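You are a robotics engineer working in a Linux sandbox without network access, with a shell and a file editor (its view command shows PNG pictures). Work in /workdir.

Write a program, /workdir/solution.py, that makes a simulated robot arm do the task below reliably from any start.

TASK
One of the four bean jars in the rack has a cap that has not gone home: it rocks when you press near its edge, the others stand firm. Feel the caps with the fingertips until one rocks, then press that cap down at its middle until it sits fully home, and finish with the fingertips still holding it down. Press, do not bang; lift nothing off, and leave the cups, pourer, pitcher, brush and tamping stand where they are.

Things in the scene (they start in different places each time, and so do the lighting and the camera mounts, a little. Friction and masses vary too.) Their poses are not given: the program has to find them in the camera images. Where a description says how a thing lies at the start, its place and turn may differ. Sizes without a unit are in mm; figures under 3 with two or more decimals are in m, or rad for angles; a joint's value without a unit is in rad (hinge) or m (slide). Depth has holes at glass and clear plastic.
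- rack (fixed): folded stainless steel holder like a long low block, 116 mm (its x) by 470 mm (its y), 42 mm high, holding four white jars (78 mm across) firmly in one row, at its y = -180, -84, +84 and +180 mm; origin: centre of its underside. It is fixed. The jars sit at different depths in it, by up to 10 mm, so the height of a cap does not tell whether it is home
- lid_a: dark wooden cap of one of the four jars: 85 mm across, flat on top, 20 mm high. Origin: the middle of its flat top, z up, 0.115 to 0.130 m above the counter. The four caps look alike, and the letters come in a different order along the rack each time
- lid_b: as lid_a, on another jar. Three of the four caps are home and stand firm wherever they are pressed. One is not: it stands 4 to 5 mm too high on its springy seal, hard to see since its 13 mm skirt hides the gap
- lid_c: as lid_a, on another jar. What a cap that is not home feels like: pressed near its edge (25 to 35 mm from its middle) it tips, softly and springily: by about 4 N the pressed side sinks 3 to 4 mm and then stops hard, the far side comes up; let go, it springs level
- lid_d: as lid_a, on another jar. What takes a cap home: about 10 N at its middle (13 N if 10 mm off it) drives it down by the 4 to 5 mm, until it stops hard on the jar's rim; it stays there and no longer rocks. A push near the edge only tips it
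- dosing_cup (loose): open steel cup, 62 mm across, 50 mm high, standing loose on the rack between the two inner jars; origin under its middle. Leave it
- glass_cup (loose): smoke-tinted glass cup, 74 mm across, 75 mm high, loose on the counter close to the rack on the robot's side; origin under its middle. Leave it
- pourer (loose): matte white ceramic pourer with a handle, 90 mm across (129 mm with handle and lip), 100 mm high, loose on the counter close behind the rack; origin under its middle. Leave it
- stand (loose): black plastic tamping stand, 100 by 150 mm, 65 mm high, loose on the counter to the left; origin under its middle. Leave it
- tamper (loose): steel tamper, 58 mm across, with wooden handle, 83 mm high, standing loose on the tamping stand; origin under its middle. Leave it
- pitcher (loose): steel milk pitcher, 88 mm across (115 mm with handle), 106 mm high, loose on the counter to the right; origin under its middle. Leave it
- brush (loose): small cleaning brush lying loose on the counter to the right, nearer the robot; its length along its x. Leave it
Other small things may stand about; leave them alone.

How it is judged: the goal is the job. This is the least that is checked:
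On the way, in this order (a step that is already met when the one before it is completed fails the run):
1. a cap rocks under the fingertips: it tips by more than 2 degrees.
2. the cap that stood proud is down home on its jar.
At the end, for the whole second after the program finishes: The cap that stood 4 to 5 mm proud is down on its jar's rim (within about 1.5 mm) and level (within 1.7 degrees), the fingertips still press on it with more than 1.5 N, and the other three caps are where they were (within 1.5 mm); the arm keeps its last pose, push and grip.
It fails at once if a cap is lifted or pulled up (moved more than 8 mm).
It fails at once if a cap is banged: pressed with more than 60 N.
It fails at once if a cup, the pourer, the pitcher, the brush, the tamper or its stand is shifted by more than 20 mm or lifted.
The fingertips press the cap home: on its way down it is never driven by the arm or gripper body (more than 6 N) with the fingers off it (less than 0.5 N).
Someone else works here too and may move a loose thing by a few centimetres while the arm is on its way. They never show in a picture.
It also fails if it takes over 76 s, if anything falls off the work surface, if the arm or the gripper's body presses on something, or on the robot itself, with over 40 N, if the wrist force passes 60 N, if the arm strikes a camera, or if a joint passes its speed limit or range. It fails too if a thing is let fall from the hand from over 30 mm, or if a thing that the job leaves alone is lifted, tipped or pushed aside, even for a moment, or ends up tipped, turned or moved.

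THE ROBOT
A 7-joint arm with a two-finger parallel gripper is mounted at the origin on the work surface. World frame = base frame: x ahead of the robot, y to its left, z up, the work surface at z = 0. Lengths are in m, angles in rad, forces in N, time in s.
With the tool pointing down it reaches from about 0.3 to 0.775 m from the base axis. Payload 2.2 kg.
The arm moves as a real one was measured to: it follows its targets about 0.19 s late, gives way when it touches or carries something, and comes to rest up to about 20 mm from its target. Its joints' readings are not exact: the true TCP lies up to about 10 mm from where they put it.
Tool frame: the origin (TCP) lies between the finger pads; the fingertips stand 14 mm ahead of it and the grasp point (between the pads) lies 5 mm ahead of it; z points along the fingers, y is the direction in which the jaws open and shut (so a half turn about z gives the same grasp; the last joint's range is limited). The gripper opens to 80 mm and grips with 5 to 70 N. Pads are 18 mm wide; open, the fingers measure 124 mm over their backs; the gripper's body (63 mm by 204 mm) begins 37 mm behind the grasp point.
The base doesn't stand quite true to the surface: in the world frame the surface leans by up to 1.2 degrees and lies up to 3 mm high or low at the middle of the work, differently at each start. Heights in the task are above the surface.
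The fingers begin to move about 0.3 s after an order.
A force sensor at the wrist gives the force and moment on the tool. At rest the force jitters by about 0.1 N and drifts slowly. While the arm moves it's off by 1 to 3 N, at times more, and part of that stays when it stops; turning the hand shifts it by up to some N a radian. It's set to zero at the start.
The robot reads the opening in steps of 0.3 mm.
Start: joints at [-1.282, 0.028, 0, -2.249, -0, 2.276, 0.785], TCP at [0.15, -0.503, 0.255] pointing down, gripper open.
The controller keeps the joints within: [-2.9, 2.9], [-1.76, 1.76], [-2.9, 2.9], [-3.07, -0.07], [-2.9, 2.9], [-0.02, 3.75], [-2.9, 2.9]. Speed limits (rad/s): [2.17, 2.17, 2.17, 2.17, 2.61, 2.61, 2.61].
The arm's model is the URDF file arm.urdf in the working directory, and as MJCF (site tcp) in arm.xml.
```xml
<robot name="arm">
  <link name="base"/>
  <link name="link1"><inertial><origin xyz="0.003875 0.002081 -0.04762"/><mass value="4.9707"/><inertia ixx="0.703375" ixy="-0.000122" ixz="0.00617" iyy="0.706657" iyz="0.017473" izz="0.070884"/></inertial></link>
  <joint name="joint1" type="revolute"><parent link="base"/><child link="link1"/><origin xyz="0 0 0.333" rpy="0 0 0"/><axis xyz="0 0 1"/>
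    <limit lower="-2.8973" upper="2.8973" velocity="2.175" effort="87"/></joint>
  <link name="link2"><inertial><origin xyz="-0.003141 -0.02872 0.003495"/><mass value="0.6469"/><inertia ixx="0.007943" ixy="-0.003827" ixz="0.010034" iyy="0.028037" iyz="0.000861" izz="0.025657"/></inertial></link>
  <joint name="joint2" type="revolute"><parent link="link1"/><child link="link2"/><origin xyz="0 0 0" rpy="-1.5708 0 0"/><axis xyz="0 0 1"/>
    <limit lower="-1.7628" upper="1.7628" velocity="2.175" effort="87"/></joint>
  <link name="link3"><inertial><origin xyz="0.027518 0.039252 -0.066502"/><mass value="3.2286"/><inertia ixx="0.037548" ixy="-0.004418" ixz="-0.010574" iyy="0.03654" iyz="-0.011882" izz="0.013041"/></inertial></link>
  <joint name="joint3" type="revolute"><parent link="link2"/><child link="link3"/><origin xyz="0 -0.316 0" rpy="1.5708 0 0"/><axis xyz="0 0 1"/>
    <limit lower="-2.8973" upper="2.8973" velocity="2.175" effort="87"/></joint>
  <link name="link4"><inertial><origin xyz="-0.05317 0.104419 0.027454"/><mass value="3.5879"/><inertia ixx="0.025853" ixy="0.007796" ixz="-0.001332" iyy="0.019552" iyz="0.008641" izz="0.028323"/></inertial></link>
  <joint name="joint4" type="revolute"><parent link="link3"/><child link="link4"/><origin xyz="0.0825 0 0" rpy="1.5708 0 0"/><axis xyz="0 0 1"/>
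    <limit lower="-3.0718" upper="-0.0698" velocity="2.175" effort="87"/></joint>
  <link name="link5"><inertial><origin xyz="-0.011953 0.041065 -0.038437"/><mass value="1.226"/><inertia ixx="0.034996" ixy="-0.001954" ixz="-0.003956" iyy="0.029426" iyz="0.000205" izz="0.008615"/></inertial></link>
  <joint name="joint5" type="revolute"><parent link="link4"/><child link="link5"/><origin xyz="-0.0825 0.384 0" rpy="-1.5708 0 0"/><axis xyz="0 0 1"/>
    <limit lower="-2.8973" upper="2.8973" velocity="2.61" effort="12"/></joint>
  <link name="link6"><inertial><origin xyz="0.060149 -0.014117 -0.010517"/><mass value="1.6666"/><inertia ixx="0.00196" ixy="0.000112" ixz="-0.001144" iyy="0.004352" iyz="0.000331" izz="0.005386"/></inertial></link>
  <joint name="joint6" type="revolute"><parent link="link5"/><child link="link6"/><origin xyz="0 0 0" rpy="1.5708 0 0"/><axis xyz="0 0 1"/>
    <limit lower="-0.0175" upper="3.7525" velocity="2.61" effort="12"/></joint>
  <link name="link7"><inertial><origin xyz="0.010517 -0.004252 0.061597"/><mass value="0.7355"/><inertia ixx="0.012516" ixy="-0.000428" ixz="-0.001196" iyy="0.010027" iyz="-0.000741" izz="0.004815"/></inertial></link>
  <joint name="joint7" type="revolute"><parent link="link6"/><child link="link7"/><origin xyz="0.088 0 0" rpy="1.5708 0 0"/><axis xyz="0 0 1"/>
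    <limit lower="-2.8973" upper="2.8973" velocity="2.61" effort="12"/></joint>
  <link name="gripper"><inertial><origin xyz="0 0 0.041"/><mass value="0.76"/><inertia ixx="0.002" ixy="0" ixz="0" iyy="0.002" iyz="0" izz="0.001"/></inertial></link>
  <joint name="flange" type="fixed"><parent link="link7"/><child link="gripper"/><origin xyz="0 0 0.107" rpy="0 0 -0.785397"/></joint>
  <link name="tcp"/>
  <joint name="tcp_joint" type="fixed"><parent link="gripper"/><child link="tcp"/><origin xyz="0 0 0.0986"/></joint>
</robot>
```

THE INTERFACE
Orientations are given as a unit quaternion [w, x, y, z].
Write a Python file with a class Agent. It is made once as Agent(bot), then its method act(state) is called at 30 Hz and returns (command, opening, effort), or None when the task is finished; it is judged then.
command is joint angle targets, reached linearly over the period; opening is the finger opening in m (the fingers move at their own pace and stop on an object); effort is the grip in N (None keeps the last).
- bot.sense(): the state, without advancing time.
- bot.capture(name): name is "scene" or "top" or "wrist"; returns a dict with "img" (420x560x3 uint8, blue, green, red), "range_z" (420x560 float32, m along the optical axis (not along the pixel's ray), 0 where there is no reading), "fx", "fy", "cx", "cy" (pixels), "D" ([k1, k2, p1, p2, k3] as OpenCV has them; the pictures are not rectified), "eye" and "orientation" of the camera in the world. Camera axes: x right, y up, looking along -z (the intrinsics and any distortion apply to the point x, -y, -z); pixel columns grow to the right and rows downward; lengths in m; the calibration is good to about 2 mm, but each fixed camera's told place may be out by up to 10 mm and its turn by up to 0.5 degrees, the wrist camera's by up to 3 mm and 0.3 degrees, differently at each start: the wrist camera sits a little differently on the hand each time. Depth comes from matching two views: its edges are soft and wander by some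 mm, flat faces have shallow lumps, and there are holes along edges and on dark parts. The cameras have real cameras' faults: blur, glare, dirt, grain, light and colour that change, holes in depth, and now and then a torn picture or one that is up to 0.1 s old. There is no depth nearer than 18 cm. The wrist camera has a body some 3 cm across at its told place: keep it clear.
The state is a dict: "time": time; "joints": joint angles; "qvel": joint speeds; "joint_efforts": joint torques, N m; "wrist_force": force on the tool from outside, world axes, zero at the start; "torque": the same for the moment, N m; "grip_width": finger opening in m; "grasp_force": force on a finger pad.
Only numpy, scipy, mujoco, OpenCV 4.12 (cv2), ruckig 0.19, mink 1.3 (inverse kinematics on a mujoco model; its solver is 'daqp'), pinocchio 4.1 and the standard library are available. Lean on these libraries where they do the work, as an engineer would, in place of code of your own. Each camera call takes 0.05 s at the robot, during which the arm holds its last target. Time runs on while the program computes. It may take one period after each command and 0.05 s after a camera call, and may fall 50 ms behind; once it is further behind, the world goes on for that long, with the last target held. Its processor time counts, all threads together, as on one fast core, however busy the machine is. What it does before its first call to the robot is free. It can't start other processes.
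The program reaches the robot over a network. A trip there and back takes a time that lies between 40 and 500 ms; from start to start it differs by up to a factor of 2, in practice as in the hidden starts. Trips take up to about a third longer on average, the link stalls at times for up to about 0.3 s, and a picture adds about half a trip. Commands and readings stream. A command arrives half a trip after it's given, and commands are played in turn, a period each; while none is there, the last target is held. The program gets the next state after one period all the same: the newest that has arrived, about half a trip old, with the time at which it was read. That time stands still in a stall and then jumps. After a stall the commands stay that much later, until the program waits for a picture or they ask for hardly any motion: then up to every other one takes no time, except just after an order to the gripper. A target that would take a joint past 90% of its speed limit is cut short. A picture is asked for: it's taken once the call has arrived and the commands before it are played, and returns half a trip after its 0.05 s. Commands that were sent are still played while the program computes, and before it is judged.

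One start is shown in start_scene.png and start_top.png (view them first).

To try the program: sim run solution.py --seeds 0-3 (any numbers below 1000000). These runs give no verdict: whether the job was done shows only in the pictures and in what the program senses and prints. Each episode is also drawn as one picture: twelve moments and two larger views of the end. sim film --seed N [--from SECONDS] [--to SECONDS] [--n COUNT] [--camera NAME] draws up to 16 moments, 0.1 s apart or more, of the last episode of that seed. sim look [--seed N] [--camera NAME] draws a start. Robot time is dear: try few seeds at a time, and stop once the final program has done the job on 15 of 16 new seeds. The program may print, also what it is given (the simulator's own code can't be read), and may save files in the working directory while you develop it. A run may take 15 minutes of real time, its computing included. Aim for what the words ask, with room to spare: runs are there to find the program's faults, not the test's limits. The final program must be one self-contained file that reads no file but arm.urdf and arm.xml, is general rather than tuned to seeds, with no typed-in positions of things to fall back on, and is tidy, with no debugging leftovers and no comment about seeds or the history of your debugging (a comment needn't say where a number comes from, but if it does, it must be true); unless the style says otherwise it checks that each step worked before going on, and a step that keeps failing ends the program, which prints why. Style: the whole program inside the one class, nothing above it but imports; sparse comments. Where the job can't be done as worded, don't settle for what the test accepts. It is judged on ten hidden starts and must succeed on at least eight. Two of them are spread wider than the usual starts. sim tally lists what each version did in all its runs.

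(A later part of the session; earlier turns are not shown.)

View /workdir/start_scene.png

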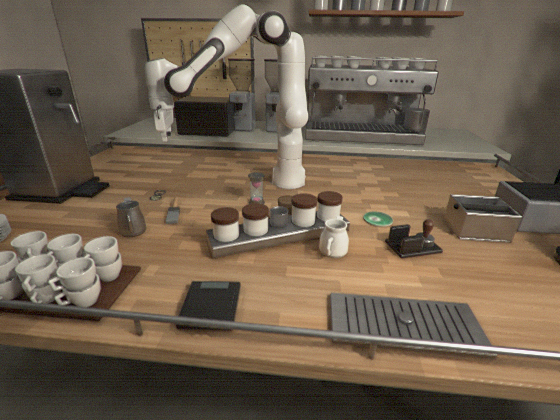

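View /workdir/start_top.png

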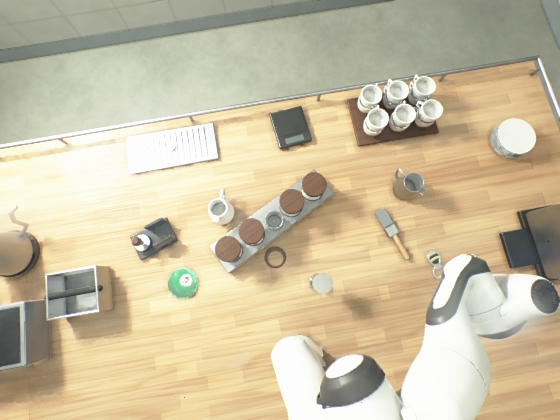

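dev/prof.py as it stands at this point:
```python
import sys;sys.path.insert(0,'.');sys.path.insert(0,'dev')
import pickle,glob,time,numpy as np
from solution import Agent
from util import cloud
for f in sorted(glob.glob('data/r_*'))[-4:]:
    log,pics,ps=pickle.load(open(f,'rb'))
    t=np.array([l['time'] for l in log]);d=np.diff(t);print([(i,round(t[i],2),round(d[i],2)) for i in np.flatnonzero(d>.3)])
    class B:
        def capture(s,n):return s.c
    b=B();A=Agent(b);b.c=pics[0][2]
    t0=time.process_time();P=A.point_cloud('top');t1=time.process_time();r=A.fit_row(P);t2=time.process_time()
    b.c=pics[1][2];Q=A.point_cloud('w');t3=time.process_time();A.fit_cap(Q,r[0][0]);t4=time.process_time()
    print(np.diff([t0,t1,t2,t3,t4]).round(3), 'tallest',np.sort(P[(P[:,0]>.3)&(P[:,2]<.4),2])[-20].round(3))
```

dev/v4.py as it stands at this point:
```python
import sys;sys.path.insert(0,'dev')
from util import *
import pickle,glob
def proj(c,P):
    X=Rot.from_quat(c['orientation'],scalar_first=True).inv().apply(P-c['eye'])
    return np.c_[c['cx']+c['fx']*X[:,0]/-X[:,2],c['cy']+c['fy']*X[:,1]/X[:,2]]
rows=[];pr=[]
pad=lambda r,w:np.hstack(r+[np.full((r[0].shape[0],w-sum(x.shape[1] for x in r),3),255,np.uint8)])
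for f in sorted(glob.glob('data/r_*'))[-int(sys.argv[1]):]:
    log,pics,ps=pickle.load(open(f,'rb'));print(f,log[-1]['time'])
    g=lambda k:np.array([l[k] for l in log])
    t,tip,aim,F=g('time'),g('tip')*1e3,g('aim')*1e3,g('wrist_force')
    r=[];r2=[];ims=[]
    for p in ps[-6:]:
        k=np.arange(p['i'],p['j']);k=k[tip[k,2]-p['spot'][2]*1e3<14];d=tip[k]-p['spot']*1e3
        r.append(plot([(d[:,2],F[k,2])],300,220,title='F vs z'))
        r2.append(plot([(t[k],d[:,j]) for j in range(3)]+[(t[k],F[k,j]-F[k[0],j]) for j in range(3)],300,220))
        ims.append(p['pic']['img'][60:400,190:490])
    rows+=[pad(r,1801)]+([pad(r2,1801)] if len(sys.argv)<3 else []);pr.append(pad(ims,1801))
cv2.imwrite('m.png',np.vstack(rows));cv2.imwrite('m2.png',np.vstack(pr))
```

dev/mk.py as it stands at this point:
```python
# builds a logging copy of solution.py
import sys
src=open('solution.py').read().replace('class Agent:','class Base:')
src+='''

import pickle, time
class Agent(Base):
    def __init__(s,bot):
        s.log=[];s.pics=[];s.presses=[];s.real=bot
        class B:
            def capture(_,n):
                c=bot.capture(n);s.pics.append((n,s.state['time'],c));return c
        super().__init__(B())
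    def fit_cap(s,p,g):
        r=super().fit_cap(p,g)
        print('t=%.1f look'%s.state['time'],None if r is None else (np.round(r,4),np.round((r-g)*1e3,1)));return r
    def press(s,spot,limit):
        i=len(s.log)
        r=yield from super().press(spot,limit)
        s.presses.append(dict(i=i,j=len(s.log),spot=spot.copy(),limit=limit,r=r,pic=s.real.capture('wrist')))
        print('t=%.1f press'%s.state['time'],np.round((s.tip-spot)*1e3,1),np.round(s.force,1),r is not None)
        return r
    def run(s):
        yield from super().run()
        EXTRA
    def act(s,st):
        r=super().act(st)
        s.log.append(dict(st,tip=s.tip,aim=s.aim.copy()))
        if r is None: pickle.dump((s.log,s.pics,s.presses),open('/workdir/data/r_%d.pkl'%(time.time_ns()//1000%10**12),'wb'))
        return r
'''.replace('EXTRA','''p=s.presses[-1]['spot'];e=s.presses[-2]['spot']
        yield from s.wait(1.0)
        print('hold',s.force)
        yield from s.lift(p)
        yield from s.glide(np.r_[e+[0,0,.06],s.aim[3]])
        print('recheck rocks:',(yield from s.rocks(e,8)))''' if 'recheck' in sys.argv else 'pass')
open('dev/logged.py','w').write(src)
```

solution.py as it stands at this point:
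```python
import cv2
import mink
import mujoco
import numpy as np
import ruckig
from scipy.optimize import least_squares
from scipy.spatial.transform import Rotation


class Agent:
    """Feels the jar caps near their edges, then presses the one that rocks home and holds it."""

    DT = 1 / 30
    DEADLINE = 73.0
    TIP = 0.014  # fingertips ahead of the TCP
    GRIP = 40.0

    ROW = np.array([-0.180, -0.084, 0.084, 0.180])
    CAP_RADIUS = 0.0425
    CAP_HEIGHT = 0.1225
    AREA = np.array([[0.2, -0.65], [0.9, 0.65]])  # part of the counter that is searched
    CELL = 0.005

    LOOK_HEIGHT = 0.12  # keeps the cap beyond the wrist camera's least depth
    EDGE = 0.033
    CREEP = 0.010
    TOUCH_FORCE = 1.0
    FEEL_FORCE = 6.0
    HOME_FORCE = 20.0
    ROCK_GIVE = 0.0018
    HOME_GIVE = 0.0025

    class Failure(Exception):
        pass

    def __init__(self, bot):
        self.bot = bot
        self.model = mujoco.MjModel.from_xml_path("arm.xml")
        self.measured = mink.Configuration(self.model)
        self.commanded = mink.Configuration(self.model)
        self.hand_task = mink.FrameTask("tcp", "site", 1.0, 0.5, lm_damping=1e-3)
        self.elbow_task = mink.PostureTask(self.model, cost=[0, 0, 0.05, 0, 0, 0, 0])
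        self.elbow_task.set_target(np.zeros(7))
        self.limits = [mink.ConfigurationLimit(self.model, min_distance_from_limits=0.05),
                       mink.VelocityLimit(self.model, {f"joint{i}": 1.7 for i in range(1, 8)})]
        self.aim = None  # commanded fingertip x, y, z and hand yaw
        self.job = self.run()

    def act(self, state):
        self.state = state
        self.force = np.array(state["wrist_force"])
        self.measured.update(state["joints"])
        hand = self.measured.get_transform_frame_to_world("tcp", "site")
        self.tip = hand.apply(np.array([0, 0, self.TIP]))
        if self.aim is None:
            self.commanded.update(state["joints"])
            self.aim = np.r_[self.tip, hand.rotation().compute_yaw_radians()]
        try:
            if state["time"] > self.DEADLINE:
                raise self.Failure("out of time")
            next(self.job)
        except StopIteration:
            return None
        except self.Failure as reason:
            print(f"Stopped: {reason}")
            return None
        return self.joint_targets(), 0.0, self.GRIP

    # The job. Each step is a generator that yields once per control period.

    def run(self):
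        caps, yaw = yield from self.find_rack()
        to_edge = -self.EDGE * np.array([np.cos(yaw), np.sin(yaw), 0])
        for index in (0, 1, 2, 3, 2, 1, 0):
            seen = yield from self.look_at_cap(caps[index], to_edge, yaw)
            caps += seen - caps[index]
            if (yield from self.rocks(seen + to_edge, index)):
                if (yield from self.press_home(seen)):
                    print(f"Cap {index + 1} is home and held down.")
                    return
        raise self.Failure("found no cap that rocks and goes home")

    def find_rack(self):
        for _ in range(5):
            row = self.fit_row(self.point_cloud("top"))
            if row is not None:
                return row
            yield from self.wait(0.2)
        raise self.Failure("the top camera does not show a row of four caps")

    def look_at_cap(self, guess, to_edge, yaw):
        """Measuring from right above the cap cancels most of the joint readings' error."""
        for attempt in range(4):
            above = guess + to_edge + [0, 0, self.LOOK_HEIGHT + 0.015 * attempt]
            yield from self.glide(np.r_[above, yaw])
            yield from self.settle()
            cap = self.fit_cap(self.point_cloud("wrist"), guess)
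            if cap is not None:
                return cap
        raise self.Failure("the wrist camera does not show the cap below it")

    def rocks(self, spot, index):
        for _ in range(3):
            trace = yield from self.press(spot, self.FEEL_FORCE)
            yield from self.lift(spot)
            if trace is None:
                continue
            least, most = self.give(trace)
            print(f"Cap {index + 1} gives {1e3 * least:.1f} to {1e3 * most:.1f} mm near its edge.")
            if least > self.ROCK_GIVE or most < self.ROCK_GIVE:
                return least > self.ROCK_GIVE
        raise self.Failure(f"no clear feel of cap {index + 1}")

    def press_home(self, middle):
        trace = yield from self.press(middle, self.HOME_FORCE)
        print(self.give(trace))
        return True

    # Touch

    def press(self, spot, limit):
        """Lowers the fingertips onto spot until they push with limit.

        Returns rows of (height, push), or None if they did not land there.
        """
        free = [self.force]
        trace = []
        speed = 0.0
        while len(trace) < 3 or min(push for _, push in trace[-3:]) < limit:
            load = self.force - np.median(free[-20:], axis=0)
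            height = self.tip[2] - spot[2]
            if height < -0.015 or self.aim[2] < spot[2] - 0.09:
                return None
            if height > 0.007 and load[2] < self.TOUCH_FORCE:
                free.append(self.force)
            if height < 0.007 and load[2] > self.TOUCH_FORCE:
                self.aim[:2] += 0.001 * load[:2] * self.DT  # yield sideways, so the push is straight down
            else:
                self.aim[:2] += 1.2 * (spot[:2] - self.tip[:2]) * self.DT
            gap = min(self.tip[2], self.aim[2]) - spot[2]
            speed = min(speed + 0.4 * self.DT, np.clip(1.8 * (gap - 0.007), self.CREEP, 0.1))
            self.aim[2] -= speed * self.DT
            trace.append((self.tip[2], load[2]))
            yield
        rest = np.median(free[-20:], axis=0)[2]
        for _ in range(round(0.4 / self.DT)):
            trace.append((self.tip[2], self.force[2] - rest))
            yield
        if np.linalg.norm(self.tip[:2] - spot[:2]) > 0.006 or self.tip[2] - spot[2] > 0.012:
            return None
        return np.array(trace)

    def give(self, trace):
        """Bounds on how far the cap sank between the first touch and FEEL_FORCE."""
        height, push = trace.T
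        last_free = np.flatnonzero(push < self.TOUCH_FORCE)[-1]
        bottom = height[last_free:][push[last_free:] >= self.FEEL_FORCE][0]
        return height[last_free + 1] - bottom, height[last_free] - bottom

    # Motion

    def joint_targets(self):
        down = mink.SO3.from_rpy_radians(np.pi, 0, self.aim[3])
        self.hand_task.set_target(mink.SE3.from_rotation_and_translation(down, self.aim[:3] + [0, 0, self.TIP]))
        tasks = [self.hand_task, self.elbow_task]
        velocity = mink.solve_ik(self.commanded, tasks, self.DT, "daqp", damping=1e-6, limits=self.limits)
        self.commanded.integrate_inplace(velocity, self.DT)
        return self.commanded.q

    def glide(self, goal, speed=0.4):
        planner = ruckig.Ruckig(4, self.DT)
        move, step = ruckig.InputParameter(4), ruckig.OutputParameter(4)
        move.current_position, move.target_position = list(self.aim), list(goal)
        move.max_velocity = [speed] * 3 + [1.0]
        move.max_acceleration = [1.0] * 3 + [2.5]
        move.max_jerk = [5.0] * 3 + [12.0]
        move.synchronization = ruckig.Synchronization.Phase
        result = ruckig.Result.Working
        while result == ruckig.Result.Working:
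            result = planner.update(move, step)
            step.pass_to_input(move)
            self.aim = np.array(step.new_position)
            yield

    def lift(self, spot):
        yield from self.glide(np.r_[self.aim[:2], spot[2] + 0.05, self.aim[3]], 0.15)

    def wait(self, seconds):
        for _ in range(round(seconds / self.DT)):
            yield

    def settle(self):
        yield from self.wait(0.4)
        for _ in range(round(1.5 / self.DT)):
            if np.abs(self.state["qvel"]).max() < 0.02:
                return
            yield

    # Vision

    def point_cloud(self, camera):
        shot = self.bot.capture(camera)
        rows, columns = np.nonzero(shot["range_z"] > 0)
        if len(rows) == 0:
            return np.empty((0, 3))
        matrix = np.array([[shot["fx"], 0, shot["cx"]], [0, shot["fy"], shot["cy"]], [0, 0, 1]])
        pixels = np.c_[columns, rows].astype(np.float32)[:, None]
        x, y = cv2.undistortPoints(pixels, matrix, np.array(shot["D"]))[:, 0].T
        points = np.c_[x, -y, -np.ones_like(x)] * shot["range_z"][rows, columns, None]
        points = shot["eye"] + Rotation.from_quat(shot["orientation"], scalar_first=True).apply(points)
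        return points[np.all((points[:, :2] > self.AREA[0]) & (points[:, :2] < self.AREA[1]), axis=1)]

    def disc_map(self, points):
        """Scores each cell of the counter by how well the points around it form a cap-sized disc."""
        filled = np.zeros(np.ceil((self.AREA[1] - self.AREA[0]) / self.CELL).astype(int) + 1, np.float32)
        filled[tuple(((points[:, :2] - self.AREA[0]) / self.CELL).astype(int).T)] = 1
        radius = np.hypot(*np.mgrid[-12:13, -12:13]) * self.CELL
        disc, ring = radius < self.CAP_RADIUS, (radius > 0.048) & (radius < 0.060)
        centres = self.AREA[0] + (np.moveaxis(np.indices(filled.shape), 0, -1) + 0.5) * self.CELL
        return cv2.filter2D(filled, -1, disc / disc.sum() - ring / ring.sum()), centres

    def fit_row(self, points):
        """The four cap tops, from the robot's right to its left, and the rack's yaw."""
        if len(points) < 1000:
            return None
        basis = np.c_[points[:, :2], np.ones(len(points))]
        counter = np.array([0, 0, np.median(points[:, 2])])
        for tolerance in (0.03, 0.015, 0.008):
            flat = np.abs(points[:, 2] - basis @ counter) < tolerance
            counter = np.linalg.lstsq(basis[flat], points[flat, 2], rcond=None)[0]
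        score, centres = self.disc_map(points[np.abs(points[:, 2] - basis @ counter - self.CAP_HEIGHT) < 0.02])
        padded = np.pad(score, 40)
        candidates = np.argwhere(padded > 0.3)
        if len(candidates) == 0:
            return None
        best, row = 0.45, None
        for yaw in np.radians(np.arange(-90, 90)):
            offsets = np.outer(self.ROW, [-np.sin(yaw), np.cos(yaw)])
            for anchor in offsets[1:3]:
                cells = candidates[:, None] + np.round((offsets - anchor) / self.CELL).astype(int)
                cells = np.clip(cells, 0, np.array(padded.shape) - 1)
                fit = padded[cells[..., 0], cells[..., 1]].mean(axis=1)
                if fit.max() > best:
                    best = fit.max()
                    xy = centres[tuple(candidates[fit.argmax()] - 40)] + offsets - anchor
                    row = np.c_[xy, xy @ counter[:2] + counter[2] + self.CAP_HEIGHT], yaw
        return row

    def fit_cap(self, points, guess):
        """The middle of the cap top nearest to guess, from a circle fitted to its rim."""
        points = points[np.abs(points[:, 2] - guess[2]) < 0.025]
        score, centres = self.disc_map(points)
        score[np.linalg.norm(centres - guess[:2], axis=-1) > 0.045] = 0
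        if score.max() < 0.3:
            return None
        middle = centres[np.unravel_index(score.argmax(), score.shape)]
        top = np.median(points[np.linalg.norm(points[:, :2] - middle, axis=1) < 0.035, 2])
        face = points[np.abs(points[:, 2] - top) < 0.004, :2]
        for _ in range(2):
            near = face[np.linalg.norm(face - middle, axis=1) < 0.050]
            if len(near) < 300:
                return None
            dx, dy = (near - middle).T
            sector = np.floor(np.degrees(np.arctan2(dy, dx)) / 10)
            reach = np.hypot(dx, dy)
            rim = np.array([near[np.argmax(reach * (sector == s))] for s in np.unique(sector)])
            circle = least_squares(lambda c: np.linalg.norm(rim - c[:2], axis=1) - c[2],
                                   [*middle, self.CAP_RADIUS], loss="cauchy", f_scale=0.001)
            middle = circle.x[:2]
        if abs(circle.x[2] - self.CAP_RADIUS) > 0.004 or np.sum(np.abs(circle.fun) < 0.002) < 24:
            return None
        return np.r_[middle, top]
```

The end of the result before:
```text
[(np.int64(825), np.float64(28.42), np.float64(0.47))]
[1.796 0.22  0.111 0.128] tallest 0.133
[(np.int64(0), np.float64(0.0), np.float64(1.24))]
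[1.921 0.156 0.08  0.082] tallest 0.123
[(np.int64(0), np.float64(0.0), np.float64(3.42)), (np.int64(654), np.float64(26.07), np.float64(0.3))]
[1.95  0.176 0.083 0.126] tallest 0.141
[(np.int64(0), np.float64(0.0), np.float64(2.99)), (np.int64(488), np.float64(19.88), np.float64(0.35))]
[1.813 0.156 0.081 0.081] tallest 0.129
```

```bash
cd /workdir; cat > dev/prof2.py <<'E'
import pickle,glob,time,numpy as np,cv2
from scipy.spatial.transform import Rotation
log,pics,ps=pickle.load(open(sorted(glob.glob('data/r_*'))[-1],'rb'));shot=pics[0][2]
for _ in range(3):
    T=[time.process_time()];k=lambda:T.append(time.process_time())
    rows, columns = np.nonzero(shot["range_z"] > 0);k()
    matrix = np.array([[shot["fx"], 0, shot["cx"]], [0, shot["fy"], shot["cy"]], [0, 0, 1]])
    pixels = np.c_[columns, rows].astype(np.float32)[:, None];k()
    x, y = cv2.undistortPoints(pixels, matrix, np.array(shot["D"]))[:, 0].T;k()
    points = np.c_[x, -y, -np.ones_like(x)] * shot["range_z"][rows, columns, None];k()
    R=Rotation.from_quat(shot["orientation"], scalar_first=True)
    p=np.einsum('ij,nj->ni',R.as_matrix(),points);k()
    p = shot["eye"] + R.apply(points);k()
    print(np.diff(T).round(3))
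E
python dev/prof2.py
```

```text
[0.009 0.005 0.014 0.006 0.016 3.442]
[0.001 0.005 0.014 0.005 0.016 0.009]
[0.016 0.028 0.062 0.015 0.086 1.185]
```

```bash
cd /workdir; python - <<'E'
s=open('solution.py').read()
def rep(a,b):
    global s
    assert s.count(a)==1,a
    s=s.replace(a,b)
def between(a,b,new):
    global s
    i=s.index(a);j=s.index(b,i);s=s[:i]+new+s[j:]
between("    LOOK_HEIGHT","    class Failure",'''    LOOK_HEIGHT = 0.12  # keeps the cap beyond the wrist camera's least depth
    HOVER = 0.05
    NEAR = 0.007  # contact is expected within this height of a measured cap top
    EDGE = 0.033  # fingertips' distance from the middle of a cap being felt
    CREEP = 0.010

    TOUCH_FORCE = 1.0
    FEEL_FORCE = 5.0
    HOME_FORCE = 20.0
    ROCK_TRAVEL = 0.0015
    HOME_TRAVEL = 0.003
    STOP_TRAVEL = 0.0008

''')
rep("        self.bot = bot\n","        cv2.setNumThreads(1)\n        self.bot = bot\n")
between("    def run(self)","    def find_rack",'''    def run(self):
        caps, yaw = yield from self.find_rack()
        to_edge = -self.EDGE * np.array([np.cos(yaw), np.sin(yaw), 0])
        for index in (0, 1, 2, 3, 2, 1, 0, 3):
            name = f"cap {index + 1}"
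            middle = yield from self.look_at_cap(caps[index], to_edge, yaw, name)
            caps += middle - caps[index]
            if (yield from self.rocks(middle + to_edge, name)) and (yield from self.press_home(middle, name)):
                print(f"Done: {name} is home and held down.")
                return
        raise self.Failure("felt every cap twice, and none rocked and went home")

''')
rep("def look_at_cap(self, guess, to_edge, yaw):","def look_at_cap(self, guess, to_edge, yaw, name):")
rep('"the wrist camera does not show the cap below it"','f"the wrist camera does not show {name}"')
between("    def rocks(","    # Motion",'''    def rocks(self, edge, name):
        for _ in range(3):
            trace = yield from self.press(edge, self.FEEL_FORCE)
            yield from self.hover(edge)
            if trace is None:
                print(f"Missed the edge of {name}.")
                continue
            bottom = self.heights_at(trace, self.FEEL_FORCE)[1]
            most, least = self.heights_at(trace, self.TOUCH_FORCE) - bottom
            print(f"The edge of {name} gives {1e3 * least:.1f} to {1e3 * most:.1f} mm.")
            if least > self.ROCK_TRAVEL or most < self.ROCK_TRAVEL:
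                return least > self.ROCK_TRAVEL
        raise self.Failure(f"no clear feel of {name}")

    def press_home(self, middle, name):
        """True, with the fingertips still pressing, if the cap sank and then stopped hard."""
        proud = -np.inf
        for force in self.HOME_FORCE + np.array([0, 5, 10]):
            yield from self.hover(middle)
            trace = yield from self.press(middle, force)
            if trace is None:
                print(f"Missed the middle of {name}.")
                continue
            proud = max(proud, self.heights_at(trace, self.FEEL_FORCE)[0])
            yield from self.wait(0.6)
            sunk = proud - self.tip[2]
            stopped = self.heights_at(trace, force - 4)[1] - self.tip[2] < self.STOP_TRAVEL
            holding = self.force[2] - self.rest[2] > force / 2
            print(f"The middle of {name} sank {1e3 * sunk:.1f} mm under {force:.0f} N.")
            if stopped and holding:
                if sunk > self.HOME_TRAVEL:
                    return True
                yield from self.hover(middle)
                return False
        yield from self.hover(middle)
        raise self.Failure(f"{name} does not come to a hard stop under the fingertips")

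    # Touch

    def press(self, spot, limit):
        """Lowers the fingertips onto spot until they push with limit.

        Returns rows of (height, push), or None if they did not land there.
        """
        free, trace = [self.force], []
        self.rest = self.force
        speed = 0.0
        while len(trace) < 3 or min(push for _, push in trace[-3:]) < limit:
            height = self.tip[2] - spot[2]
            if height > self.NEAR:
                free.append(self.force)
                self.rest = np.median(free[-20:], axis=0)
            blocked = height > self.NEAR and self.force[2] - np.median(free, axis=0)[2] > 6.0
            if blocked or height < -0.015 or self.aim[2] < spot[2] - 0.09:
                return None
            load = self.force - self.rest
            if height < self.NEAR and load[2] > self.TOUCH_FORCE:
                self.aim[:2] += 0.001 * load[:2] * self.DT  # yields sideways, to push straight down
            else:
                self.aim[:2] += 1.2 * (spot[:2] - self.tip[:2]) * self.DT
            gap = min(self.tip[2], self.aim[2]) - spot[2] - self.NEAR
            speed = min(speed + 0.4 * self.DT, np.clip(1.8 * gap, self.CREEP, 0.1))
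            self.aim[2] -= speed * self.DT
            trace.append((self.tip[2], load[2]))
            yield
        if np.linalg.norm(self.tip[:2] - spot[:2]) > 0.006:
            return None
        return np.array(trace)

    @staticmethod
    def heights_at(trace, push):
        """Fingertip heights just before and just after the push last rose past this level."""
        before = np.flatnonzero(trace[:, 1] < push)[-1]
        return trace[before:before + 2, 0]

''')
between("    def lift(","    def wait(",'''    def hover(self, spot):
        if self.aim[2] < spot[2] + self.HOVER / 2:
            yield from self.glide(np.r_[self.aim[:2], spot[2] + self.HOVER, self.aim[3]], 0.15)
        if np.linalg.norm(self.aim[:2] - spot[:2]) > 0.015:
            yield from self.glide(np.r_[spot[:2], self.aim[2:]], 0.15)
        yield from self.wait(0.2)

''')
rep("        self.job = self.run()","        self.rest = None  # force reading with the fingertips free\n        self.job = self.run()")
rep('''        points = shot["eye"] + Rotation.from_quat(shot["orientation"], scalar_first=True).apply(points)
''','''        turn = Rotation.from_quat(shot["orientation"], scalar_first=True).as_matrix()
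        points = shot["eye"] + np.einsum("ij,nj->ni", turn, points)  # a threaded matmul costs far more CPU time
''')
between("        basis = np.c_","        padded =",'''        sample = points[::len(points) // 1000]
        basis = np.c_[sample[:, :2], np.ones(len(sample))]
        counter = np.array([0, 0, np.median(sample[:, 2])])
        for tolerance in (0.03, 0.015, 0.008):
            flat = np.abs(sample[:, 2] - basis @ counter) < tolerance
            counter = np.linalg.lstsq(basis[flat], sample[flat, 2], rcond=None)[0]
        heights = points[:, 2] - np.sum(points[:, :2] * counter[:2], axis=1) - counter[2]
        score, centres = self.disc_map(points[np.abs(heights - self.CAP_HEIGHT) < 0.02])
''')
open('solution.py','w').write(s)
E
python dev/prof.py
sed -i 's/yield from s.lift(p)/yield from s.hover(e)/; /s.glide(np.r_\[e+/d; s/s.rocks(e,8)/s.rocks(e,"recheck")/; s/,pic=s.real.capture(.wrist.))/,pic=s.real.capture("wrist") if limit>10 else s.pics[-1][2])/' dev/mk.py
python dev/mk.py recheck; sim run dev/logged.py --seeds 4-7; python dev/v4.py 4
```

View /workdir/m.png

```text
[(np.int64(825), np.float64(28.42), np.float64(0.47))]
[0.051 0.035 0.038 0.031] tallest 0.133
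[(np.int64(0), np.float64(0.0), np.float64(1.24))]
[0.496 0.039 0.054 0.026] tallest 0.123
[(np.int64(0), np.float64(0.0), np.float64(3.42)), (np.int64(654), np.float64(26.07), np.float64(0.3))]
[0.672 0.032 0.087 0.023] tallest 0.141
[(np.int64(0), np.float64(0.0), np.float64(2.99)), (np.int64(488), np.float64(19.88), np.float64(0.35))]
[1.388 0.031 0.038 0.027] tallest 0.129
seed 4: ran (40.35 s, 4.67 s of it while the program computed)
  peaks (forces smoothed over 0.04 s; joint_speed as a share of its limit): {'wrist_N': 22.62, 'joint_speed': 0.32}
  printed:
    t=7.1 look (array([ 0.567 , -0.2295,  0.1292]), array([21.5, -4. ,  9.6]))
    t=11.0 press [ 0.5 -0.4  2.8] [-1.9  0.5  6. ] True
    The edge of cap 1 gives 0.2 to 0.4 mm.
    t=13.3 look (array([ 0.5572, -0.1336,  0.1271]), array([-1.4,  0.3, -2. ]))
    t=17.1 press [ 0.3 -0.   3.3] [-1.3  0.4  5.9] True
    The edge of cap 2 gives 0.2 to 0.5 mm.
    t=19.6 look (array([0.5399, 0.0362, 0.1332]), array([-2.7,  2.5,  6.4]))
    t=23.8 press [ 0.4 -0.3 -0.1] [-0.9 -0.6  6.5] True
    The edge of cap 3 gives 2.8 to 2.9 mm.
    t=30.9 press [ 0.1 -0.8 -2.1] [-5.3 -0.3 20.8] True
    The middle of cap 3 sank 5.0 mm under 20 N.
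    Done: cap 3 is home and held down.
    hold [-4.75919168 -0.34490874 21.66230936]
    t=38.0 press [-1.6 -0.2 -1.6] [-2.1 -0.8  5.7] True
    The edge of recheck gives 0.2 to 0.5 mm.
    recheck rocks: False
seed 5: ran (26.6 s, 3.27 s of it while the program computed)
  peaks (forces smoothed over 0.04 s; joint_speed as a share of its limit): {'wrist_N': 22.07, 'joint_speed': 0.47}
  printed:
    t=5.7 look (array([ 0.5944, -0.1039,  0.1288]), array([10.3, -3.1, 13.8]))
    t=9.9 press [ 0.6  0.  -0.9] [-2.7  0.3  5.5] True
    The edge of cap 1 gives 2.1 to 2.3 mm.
    t=17.1 press [-0.2  0.1 -3.3] [-6.7  0.3 20.3] True
    The middle of cap 1 sank 5.2 mm under 20 N.
    Done: cap 1 is home and held down.
    hold [-6.15484599  0.42640106 21.19742062]
    t=24.3 press [-2.4  0.6 -3.1] [-3.3 -0.2  5.8] True
    The edge of recheck gives 0.2 to 0.4 mm.
    recheck rocks: False
seed 6: ran (41.33 s, 3.53 s of it while the program computed)
  peaks (forces smoothed over 0.04 s; joint_speed as a share of its limit): {'wrist_N': 22.73, 'joint_speed': 0.5}
  printed:
    t=5.5 look (array([ 0.4428, -0.11  ,  0.1322]), array([ 9.6, -0.3,  6.9]))
    t=9.7 press [ 0.1 -0.  -2. ] [-4.   0.4  6.8] True
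    The edge of cap 1 gives 0.1 to 0.4 mm.
    t=11.9 look (array([ 0.4654, -0.0149,  0.1302]), array([ 1. ,  1.6, -1.5]))
    t=16.3 press [ 0.1  0.1 -1.7] [-4.1  0.   6.4] True
    The edge of cap 2 gives 0.2 to 0.3 mm.
    t=18.9 look (array([0.5036, 0.1521, 0.1365]), array([0.4, 3.2, 7.1]))
    t=23.9 press [-0.   0.3 -4.7] [-3.2 -0.7  6.4] True
    The edge of cap 3 gives 2.4 to 2.5 mm.
    t=31.3 press [ 0.5  0.1 -6.6] [-8.3 -0.1 20.6] True
    The middle of cap 3 sank 4.8 mm under 20 N.
    Done: cap 3 is home and held down.
    hold [-7.77170175  0.0316891  21.87173136]
    t=38.9 press [-1.7 -0.5 -6. ] [-4.3 -1.2  5.6] True
    The edge of recheck gives 0.2 to 0.4 mm.
    recheck rocks: False
seed 7: ran (45.7 s, 3.02 s of it while the program computed)
  peaks (forces smoothed over 0.04 s; joint_speed as a share of its limit): {'wrist_N': 22.35, 'joint_speed': 0.49}
  printed:
    t=5.2 look (array([ 0.4517, -0.0606,  0.1185]), array([10.9,  2.7, -1.4]))
    t=9.2 press [ 0.2  0.  -0.3] [-3.3  0.8  6.3] True
    The edge of cap 1 gives 0.2 to 0.5 mm.
    t=11.4 look (array([0.4584, 0.0367, 0.1263]), array([-0. ,  1.5,  6.2]))
    t=15.6 press [ 0.2  0.1 -0.2] [-3.4 -0.   6.3] True
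    The edge of cap 2 gives 0.2 to 0.5 mm.
    t=17.9 look (array([0.469 , 0.2079, 0.1264]), array([-1.1,  3.7, -2.8]))
    t=21.9 press [ 0.1  0.1 -0.2] [-3.1 -0.7  6.2] True
    The edge of cap 3 gives 0.2 to 0.4 mm.
    t=24.1 look (array([0.4748, 0.3049, 0.1347]), array([-0.9,  1.2,  6.7]))
    t=28.7 press [ 0.5 -0.1 -3. ] [-1.7 -1.2  6.3] True
    The edge of cap 4 gives 2.6 to 2.7 mm.
    t=36.1 press [-0.2  0.1 -4.5] [-7.1 -1.7 21. ] True
    The middle of cap 4 sank 4.9 mm under 20 N.
    Done: cap 4 is home and held down.
    hold [-6.82981378 -1.4816513  21.45515423]
    t=43.3 press [-2.  -1.4 -4.5] [-3.3 -1.6  5.6] True
    The edge of recheck gives 0.3 to 0.4 mm.
    recheck rocks: False
seed 4 drawn, picture: /workdir/pics/film_14_4.png
seed 5 drawn, picture: /workdir/pics/film_14_5.png
seed 6 drawn, picture: /workdir/pics/film_14_6.png
seed 7 drawn, picture: /workdir/pics/film_14_7.png
4 run
data/r_218705438806.pkl 25.2333
data/r_218709315650.pkl 39.8667
data/r_218710678583.pkl 38.8333
data/r_218764748652.pkl 44.225
```

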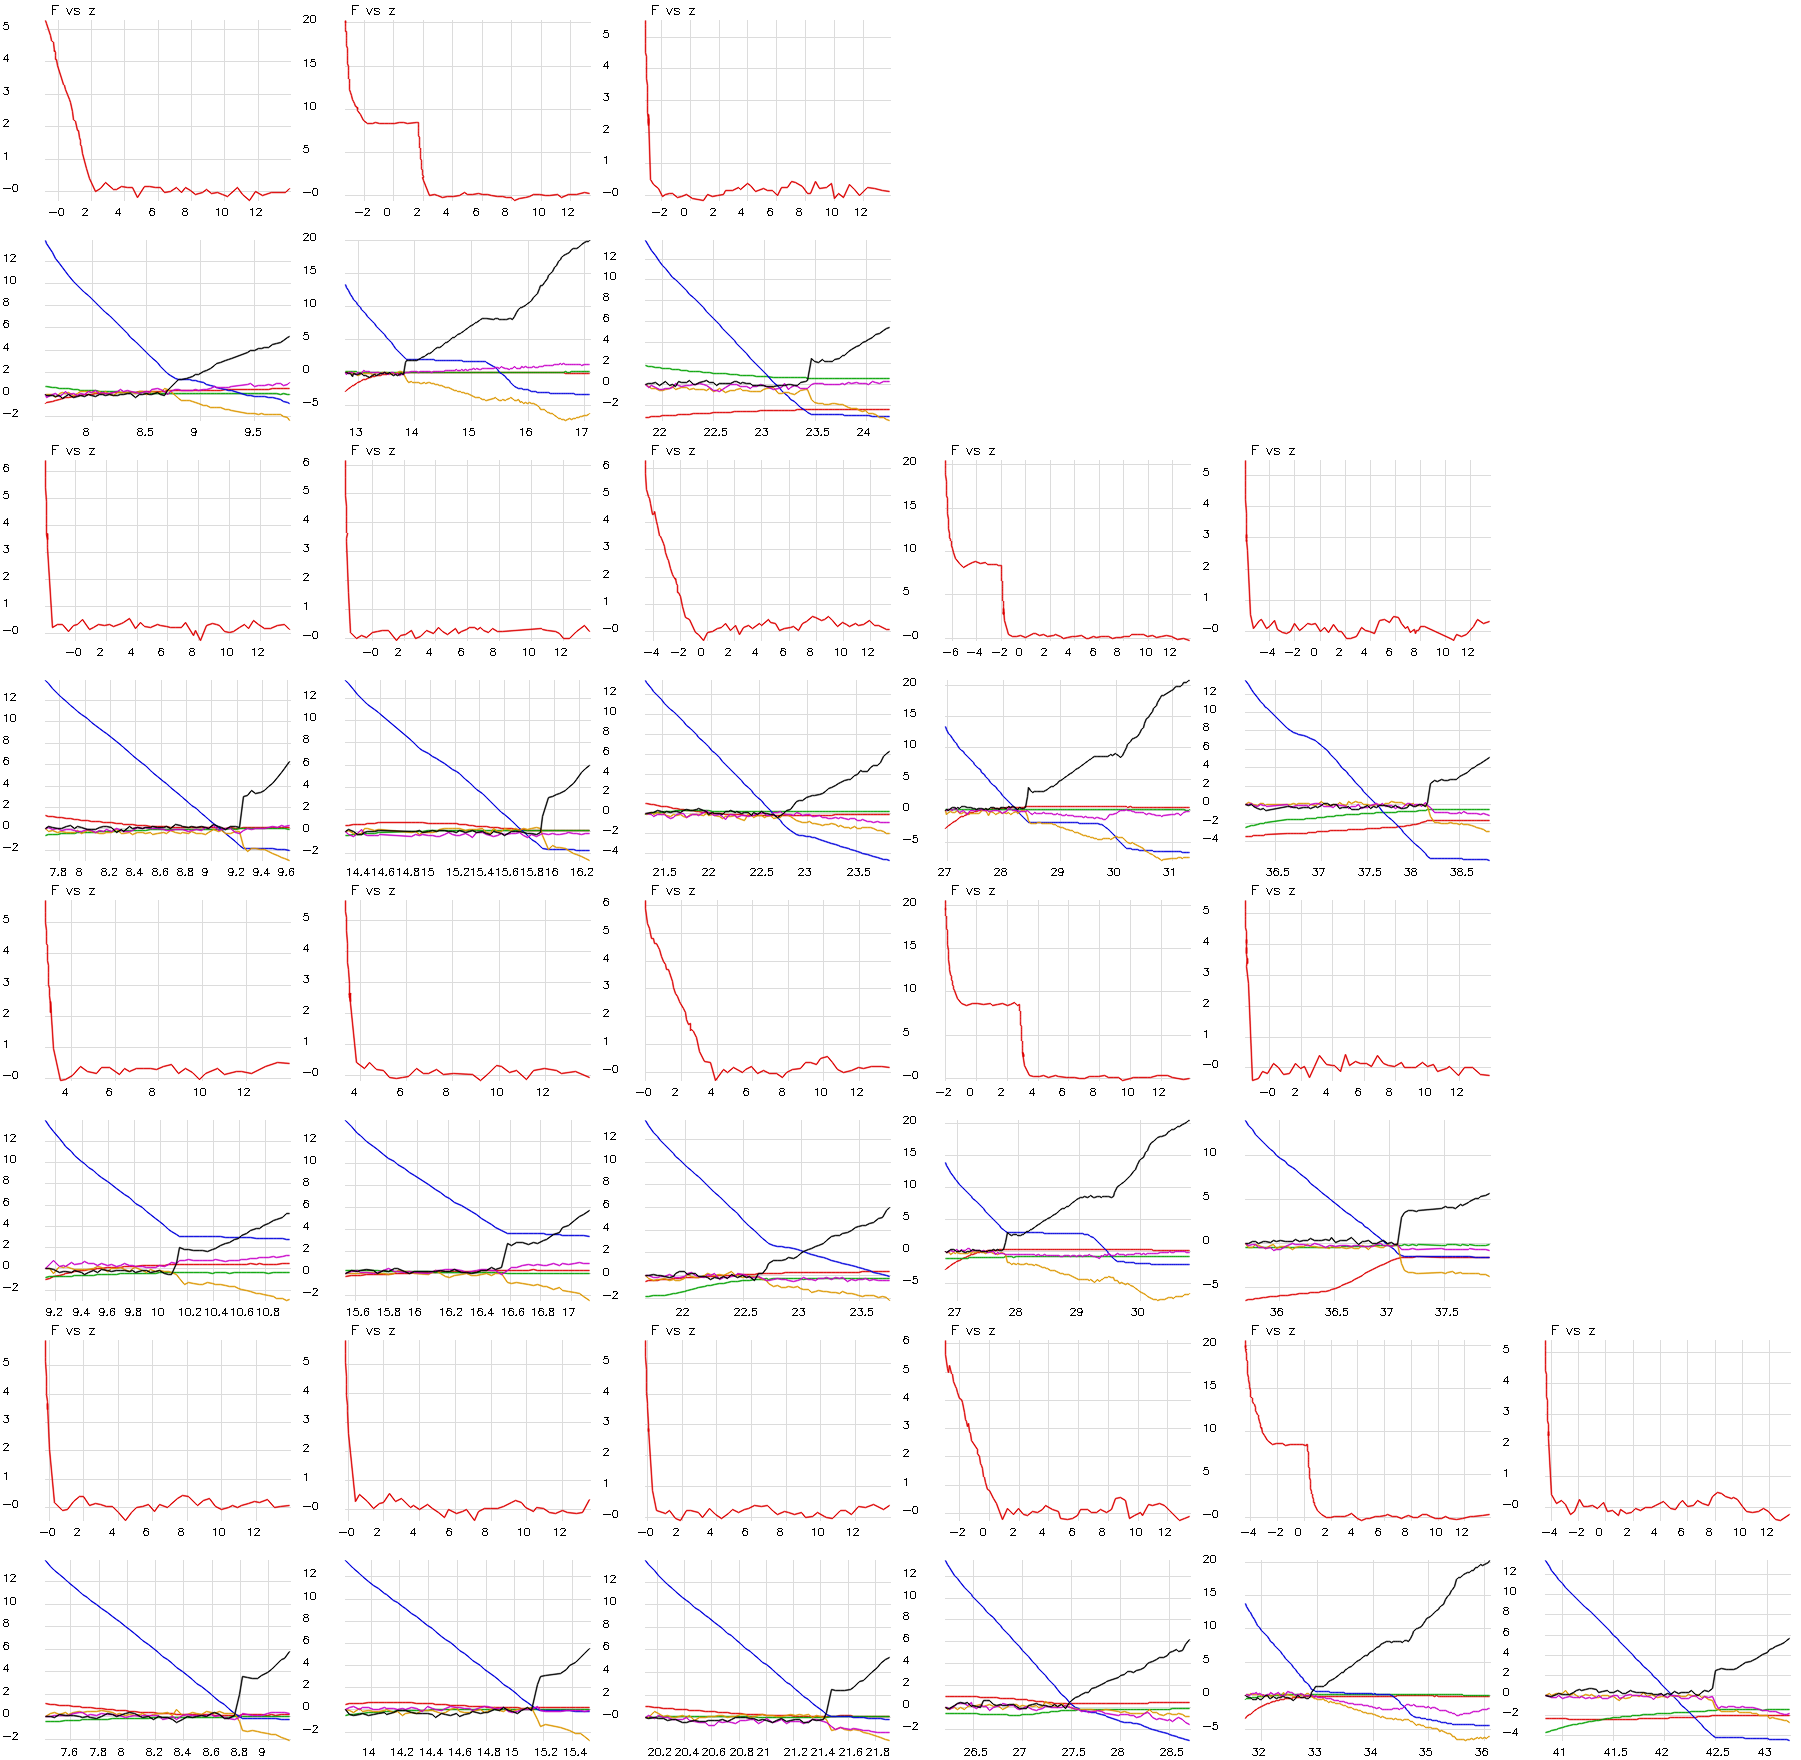

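```bash
cd /workdir; python - <<'E'
s=open('solution.py').read()
def rep(a,b):
    global s
    assert s.count(a)==1,a
    s=s.replace(a,b)
rep('''        points = shot["eye"] + np.einsum("ij,nj->ni", turn, points)  # a threaded matmul costs far more CPU time
''','''        points = np.float32(shot["eye"]) + np.einsum("ij,nj->ni", np.float32(turn), points)
''')
rep("np.c_[columns, rows].astype(np.float32)[:, None]","np.c_[np.float32(columns), np.float32(rows)][:, None]")
rep("NEAR = 0.007","NEAR = 0.011")
rep("EDGE = 0.033","EDGE = 0.035")
rep("FEEL_FORCE = 5.0","FEEL_FORCE = 6.0")
rep("ROCK_TRAVEL = 0.0015","ROCK_TRAVEL = 0.0014")
rep("height < -0.015","height < -0.02")
rep("self.heights_at(trace, self.FEEL_FORCE)[0])","self.heights_at(trace, 3 * self.TOUCH_FORCE)[0])")
rep("        cv2.setNumThreads(1)\n","")
open('solution.py','w').write(s)
E
python dev/prof.py | grep tallest; python dev/prof.py | grep tallest; cat solution.py
```

```text
[0.035 0.029 0.027 0.023] tallest 0.127
[0.048 0.037 0.036 0.02 ] tallest 0.133
[0.041 0.03  0.034 0.027] tallest 0.129
[0.048 0.033 0.029 0.02 ] tallest 0.133
[0.058 0.056 0.03  0.022] tallest 0.127
[0.034 0.039 0.043 0.03 ] tallest 0.133
[0.033 0.038 0.032 0.021] tallest 0.129
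[0.037 0.029 0.027 0.021] tallest 0.133
import cv2
import mink
import mujoco
import numpy as np
import ruckig
from scipy.optimize import least_squares
from scipy.spatial.transform import Rotation


class Agent:
    """Feels the jar caps near their edges, then presses the one that rocks home and holds it."""

    DT = 1 / 30
    DEADLINE = 73.0
    TIP = 0.014  # fingertips ahead of the TCP
    GRIP = 40.0

    ROW = np.array([-0.180, -0.084, 0.084, 0.180])
    CAP_RADIUS = 0.0425
    CAP_HEIGHT = 0.1225
    AREA = np.array([[0.2, -0.65], [0.9, 0.65]])  # part of the counter that is searched
    CELL = 0.005

    LOOK_HEIGHT = 0.12  # keeps the cap beyond the wrist camera's least depth
    HOVER = 0.05
    NEAR = 0.011  # contact is expected within this height of a measured cap top
    EDGE = 0.035  # fingertips' distance from the middle of a cap being felt
    CREEP = 0.010

    TOUCH_FORCE = 1.0
    FEEL_FORCE = 6.0
    HOME_FORCE = 20.0
    ROCK_TRAVEL = 0.0014
    HOME_TRAVEL = 0.003
    STOP_TRAVEL = 0.0008

    class Failure(Exception):
        pass

    def __init__(self, bot):
        self.bot = bot
        self.model = mujoco.MjModel.from_xml_path("arm.xml")
        self.measured = mink.Configuration(self.model)
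        self.commanded = mink.Configuration(self.model)
        self.hand_task = mink.FrameTask("tcp", "site", 1.0, 0.5, lm_damping=1e-3)
        self.elbow_task = mink.PostureTask(self.model, cost=[0, 0, 0.05, 0, 0, 0, 0])
        self.elbow_task.set_target(np.zeros(7))
        self.limits = [mink.ConfigurationLimit(self.model, min_distance_from_limits=0.05),
                       mink.VelocityLimit(self.model, {f"joint{i}": 1.7 for i in range(1, 8)})]
        self.aim = None  # commanded fingertip x, y, z and hand yaw
        self.rest = None  # force reading with the fingertips free
        self.job = self.run()

    def act(self, state):
        self.state = state
        self.force = np.array(state["wrist_force"])
        self.measured.update(state["joints"])
        hand = self.measured.get_transform_frame_to_world("tcp", "site")
        self.tip = hand.apply(np.array([0, 0, self.TIP]))
        if self.aim is None:
            self.commanded.update(state["joints"])
            self.aim = np.r_[self.tip, hand.rotation().compute_yaw_radians()]
        try:
            if state["time"] > self.DEADLINE:
                raise self.Failure("out of time")
            next(self.job)
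        except StopIteration:
            return None
        except self.Failure as reason:
            print(f"Stopped: {reason}")
            return None
        return self.joint_targets(), 0.0, self.GRIP

    # The job. Each step is a generator that yields once per control period.

    def run(self):
        caps, yaw = yield from self.find_rack()
        to_edge = -self.EDGE * np.array([np.cos(yaw), np.sin(yaw), 0])
        for index in (0, 1, 2, 3, 2, 1, 0, 3):
            name = f"cap {index + 1}"
            middle = yield from self.look_at_cap(caps[index], to_edge, yaw, name)
            caps += middle - caps[index]
            if (yield from self.rocks(middle + to_edge, name)) and (yield from self.press_home(middle, name)):
                print(f"Done: {name} is home and held down.")
                return
        raise self.Failure("felt every cap twice, and none rocked and went home")

    def find_rack(self):
        for _ in range(5):
            row = self.fit_row(self.point_cloud("top"))
            if row is not None:
                return row
            yield from self.wait(0.2)
        raise self.Failure("the top camera does not show a row of four caps")

    def look_at_cap(self, guess, to_edge, yaw, name):
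        """Measuring from right above the cap cancels most of the joint readings' error."""
        for attempt in range(4):
            above = guess + to_edge + [0, 0, self.LOOK_HEIGHT + 0.015 * attempt]
            yield from self.glide(np.r_[above, yaw])
            yield from self.settle()
            cap = self.fit_cap(self.point_cloud("wrist"), guess)
            if cap is not None:
                return cap
        raise self.Failure(f"the wrist camera does not show {name}")

    def rocks(self, edge, name):
        for _ in range(3):
            trace = yield from self.press(edge, self.FEEL_FORCE)
            yield from self.hover(edge)
            if trace is None:
                print(f"Missed the edge of {name}.")
                continue
            bottom = self.heights_at(trace, self.FEEL_FORCE)[1]
            most, least = self.heights_at(trace, self.TOUCH_FORCE) - bottom
            print(f"The edge of {name} gives {1e3 * least:.1f} to {1e3 * most:.1f} mm.")
            if least > self.ROCK_TRAVEL or most < self.ROCK_TRAVEL:
                return least > self.ROCK_TRAVEL
        raise self.Failure(f"no clear feel of {name}")

    def press_home(self, middle, name):
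        """True, with the fingertips still pressing, if the cap sank and then stopped hard."""
        proud = -np.inf
        for force in self.HOME_FORCE + np.array([0, 5, 10]):
            yield from self.hover(middle)
            trace = yield from self.press(middle, force)
            if trace is None:
                print(f"Missed the middle of {name}.")
                continue
            proud = max(proud, self.heights_at(trace, 3 * self.TOUCH_FORCE)[0])
            yield from self.wait(0.6)
            sunk = proud - self.tip[2]
            stopped = self.heights_at(trace, force - 4)[1] - self.tip[2] < self.STOP_TRAVEL
            holding = self.force[2] - self.rest[2] > force / 2
            print(f"The middle of {name} sank {1e3 * sunk:.1f} mm under {force:.0f} N.")
            if stopped and holding:
                if sunk > self.HOME_TRAVEL:
                    return True
                yield from self.hover(middle)
                return False
        yield from self.hover(middle)
        raise self.Failure(f"{name} does not come to a hard stop under the fingertips")

    # Touch

    def press(self, spot, limit):
        """Lowers the fingertips onto spot until they push with limit.

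        Returns rows of (height, push), or None if they did not land there.
        """
        free, trace = [self.force], []
        self.rest = self.force
        speed = 0.0
        while len(trace) < 3 or min(push for _, push in trace[-3:]) < limit:
            height = self.tip[2] - spot[2]
            if height > self.NEAR:
                free.append(self.force)
                self.rest = np.median(free[-20:], axis=0)
            blocked = height > self.NEAR and self.force[2] - np.median(free, axis=0)[2] > 6.0
            if blocked or height < -0.02 or self.aim[2] < spot[2] - 0.09:
                return None
            load = self.force - self.rest
            if height < self.NEAR and load[2] > self.TOUCH_FORCE:
                self.aim[:2] += 0.001 * load[:2] * self.DT  # yields sideways, to push straight down
            else:
                self.aim[:2] += 1.2 * (spot[:2] - self.tip[:2]) * self.DT
            gap = min(self.tip[2], self.aim[2]) - spot[2] - self.NEAR
            speed = min(speed + 0.4 * self.DT, np.clip(1.8 * gap, self.CREEP, 0.1))
            self.aim[2] -= speed * self.DT
            trace.append((self.tip[2], load[2]))
            yield
        if np.linalg.norm(self.tip[:2] - spot[:2]) > 0.006:
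            return None
        return np.array(trace)

    @staticmethod
    def heights_at(trace, push):
        """Fingertip heights just before and just after the push last rose past this level."""
        before = np.flatnonzero(trace[:, 1] < push)[-1]
        return trace[before:before + 2, 0]

    # Motion

    def joint_targets(self):
        down = mink.SO3.from_rpy_radians(np.pi, 0, self.aim[3])
        self.hand_task.set_target(mink.SE3.from_rotation_and_translation(down, self.aim[:3] + [0, 0, self.TIP]))
        tasks = [self.hand_task, self.elbow_task]
        velocity = mink.solve_ik(self.commanded, tasks, self.DT, "daqp", damping=1e-6, limits=self.limits)
        self.commanded.integrate_inplace(velocity, self.DT)
        return self.commanded.q

    def glide(self, goal, speed=0.4):
        planner = ruckig.Ruckig(4, self.DT)
        move, step = ruckig.InputParameter(4), ruckig.OutputParameter(4)
        move.current_position, move.target_position = list(self.aim), list(goal)
        move.max_velocity = [speed] * 3 + [1.0]
        move.max_acceleration = [1.0] * 3 + [2.5]
        move.max_jerk = [5.0] * 3 + [12.0]
        move.synchronization = ruckig.Synchronization.Phase
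        result = ruckig.Result.Working
        while result == ruckig.Result.Working:
            result = planner.update(move, step)
            step.pass_to_input(move)
            self.aim = np.array(step.new_position)
            yield

    def hover(self, spot):
        if self.aim[2] < spot[2] + self.HOVER / 2:
            yield from self.glide(np.r_[self.aim[:2], spot[2] + self.HOVER, self.aim[3]], 0.15)
        if np.linalg.norm(self.aim[:2] - spot[:2]) > 0.015:
            yield from self.glide(np.r_[spot[:2], self.aim[2:]], 0.15)
        yield from self.wait(0.2)

    def wait(self, seconds):
        for _ in range(round(seconds / self.DT)):
            yield

    def settle(self):
        yield from self.wait(0.4)
        for _ in range(round(1.5 / self.DT)):
            if np.abs(self.state["qvel"]).max() < 0.02:
                return
            yield

    # Vision

    def point_cloud(self, camera):
        shot = self.bot.capture(camera)
        rows, columns = np.nonzero(shot["range_z"] > 0)
        if len(rows) == 0:
            return np.empty((0, 3))
        matrix = np.array([[shot["fx"], 0, shot["cx"]], [0, shot["fy"], shot["cy"]], [0, 0, 1]])
        pixels = np.c_[np.float32(columns), np.float32(rows)][:, None]
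        x, y = cv2.undistortPoints(pixels, matrix, np.array(shot["D"]))[:, 0].T
        points = np.c_[x, -y, -np.ones_like(x)] * shot["range_z"][rows, columns, None]
        turn = Rotation.from_quat(shot["orientation"], scalar_first=True).as_matrix()
        points = np.float32(shot["eye"]) + np.einsum("ij,nj->ni", np.float32(turn), points)
        return points[np.all((points[:, :2] > self.AREA[0]) & (points[:, :2] < self.AREA[1]), axis=1)]

    def disc_map(self, points):
        """Scores each cell of the counter by how well the points around it form a cap-sized disc."""
        filled = np.zeros(np.ceil((self.AREA[1] - self.AREA[0]) / self.CELL).astype(int) + 1, np.float32)
        filled[tuple(((points[:, :2] - self.AREA[0]) / self.CELL).astype(int).T)] = 1
        radius = np.hypot(*np.mgrid[-12:13, -12:13]) * self.CELL
        disc, ring = radius < self.CAP_RADIUS, (radius > 0.048) & (radius < 0.060)
        centres = self.AREA[0] + (np.moveaxis(np.indices(filled.shape), 0, -1) + 0.5) * self.CELL
        return cv2.filter2D(filled, -1, disc / disc.sum() - ring / ring.sum()), centres

    def fit_row(self, points):
        """The four cap tops, from the robot's right to its left, and the rack's yaw."""
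        if len(points) < 1000:
            return None
        sample = points[::len(points) // 1000]
        basis = np.c_[sample[:, :2], np.ones(len(sample))]
        counter = np.array([0, 0, np.median(sample[:, 2])])
        for tolerance in (0.03, 0.015, 0.008):
            flat = np.abs(sample[:, 2] - basis @ counter) < tolerance
            counter = np.linalg.lstsq(basis[flat], sample[flat, 2], rcond=None)[0]
        heights = points[:, 2] - np.sum(points[:, :2] * counter[:2], axis=1) - counter[2]
        score, centres = self.disc_map(points[np.abs(heights - self.CAP_HEIGHT) < 0.02])
        padded = np.pad(score, 40)
        candidates = np.argwhere(padded > 0.3)
        if len(candidates) == 0:
            return None
        best, row = 0.45, None
        for yaw in np.radians(np.arange(-90, 90)):
            offsets = np.outer(self.ROW, [-np.sin(yaw), np.cos(yaw)])
            for anchor in offsets[1:3]:
                cells = candidates[:, None] + np.round((offsets - anchor) / self.CELL).astype(int)
                cells = np.clip(cells, 0, np.array(padded.shape) - 1)
                fit = padded[cells[..., 0], cells[..., 1]].mean(axis=1)
                if fit.max() > best:
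                    best = fit.max()
                    xy = centres[tuple(candidates[fit.argmax()] - 40)] + offsets - anchor
                    row = np.c_[xy, xy @ counter[:2] + counter[2] + self.CAP_HEIGHT], yaw
        return row

    def fit_cap(self, points, guess):
        """The middle of the cap top nearest to guess, from a circle fitted to its rim."""
        points = points[np.abs(points[:, 2] - guess[2]) < 0.025]
        score, centres = self.disc_map(points)
        score[np.linalg.norm(centres - guess[:2], axis=-1) > 0.045] = 0
        if score.max() < 0.3:
            return None
        middle = centres[np.unravel_index(score.argmax(), score.shape)]
        top = np.median(points[np.linalg.norm(points[:, :2] - middle, axis=1) < 0.035, 2])
        face = points[np.abs(points[:, 2] - top) < 0.004, :2]
        for _ in range(2):
            near = face[np.linalg.norm(face - middle, axis=1) < 0.050]
            if len(near) < 300:
                return None
            dx, dy = (near - middle).T
            sector = np.floor(np.degrees(np.arctan2(dy, dx)) / 10)
            reach = np.hypot(dx, dy)
            rim = np.array([near[np.argmax(reach * (sector == s))] for s in np.unique(sector)])
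            circle = least_squares(lambda c: np.linalg.norm(rim - c[:2], axis=1) - c[2],
                                   [*middle, self.CAP_RADIUS], loss="cauchy", f_scale=0.001)
            middle = circle.x[:2]
        if abs(circle.x[2] - self.CAP_RADIUS) > 0.004 or np.sum(np.abs(circle.fun) < 0.002) < 24:
            return None
        return np.r_[middle, top]
```

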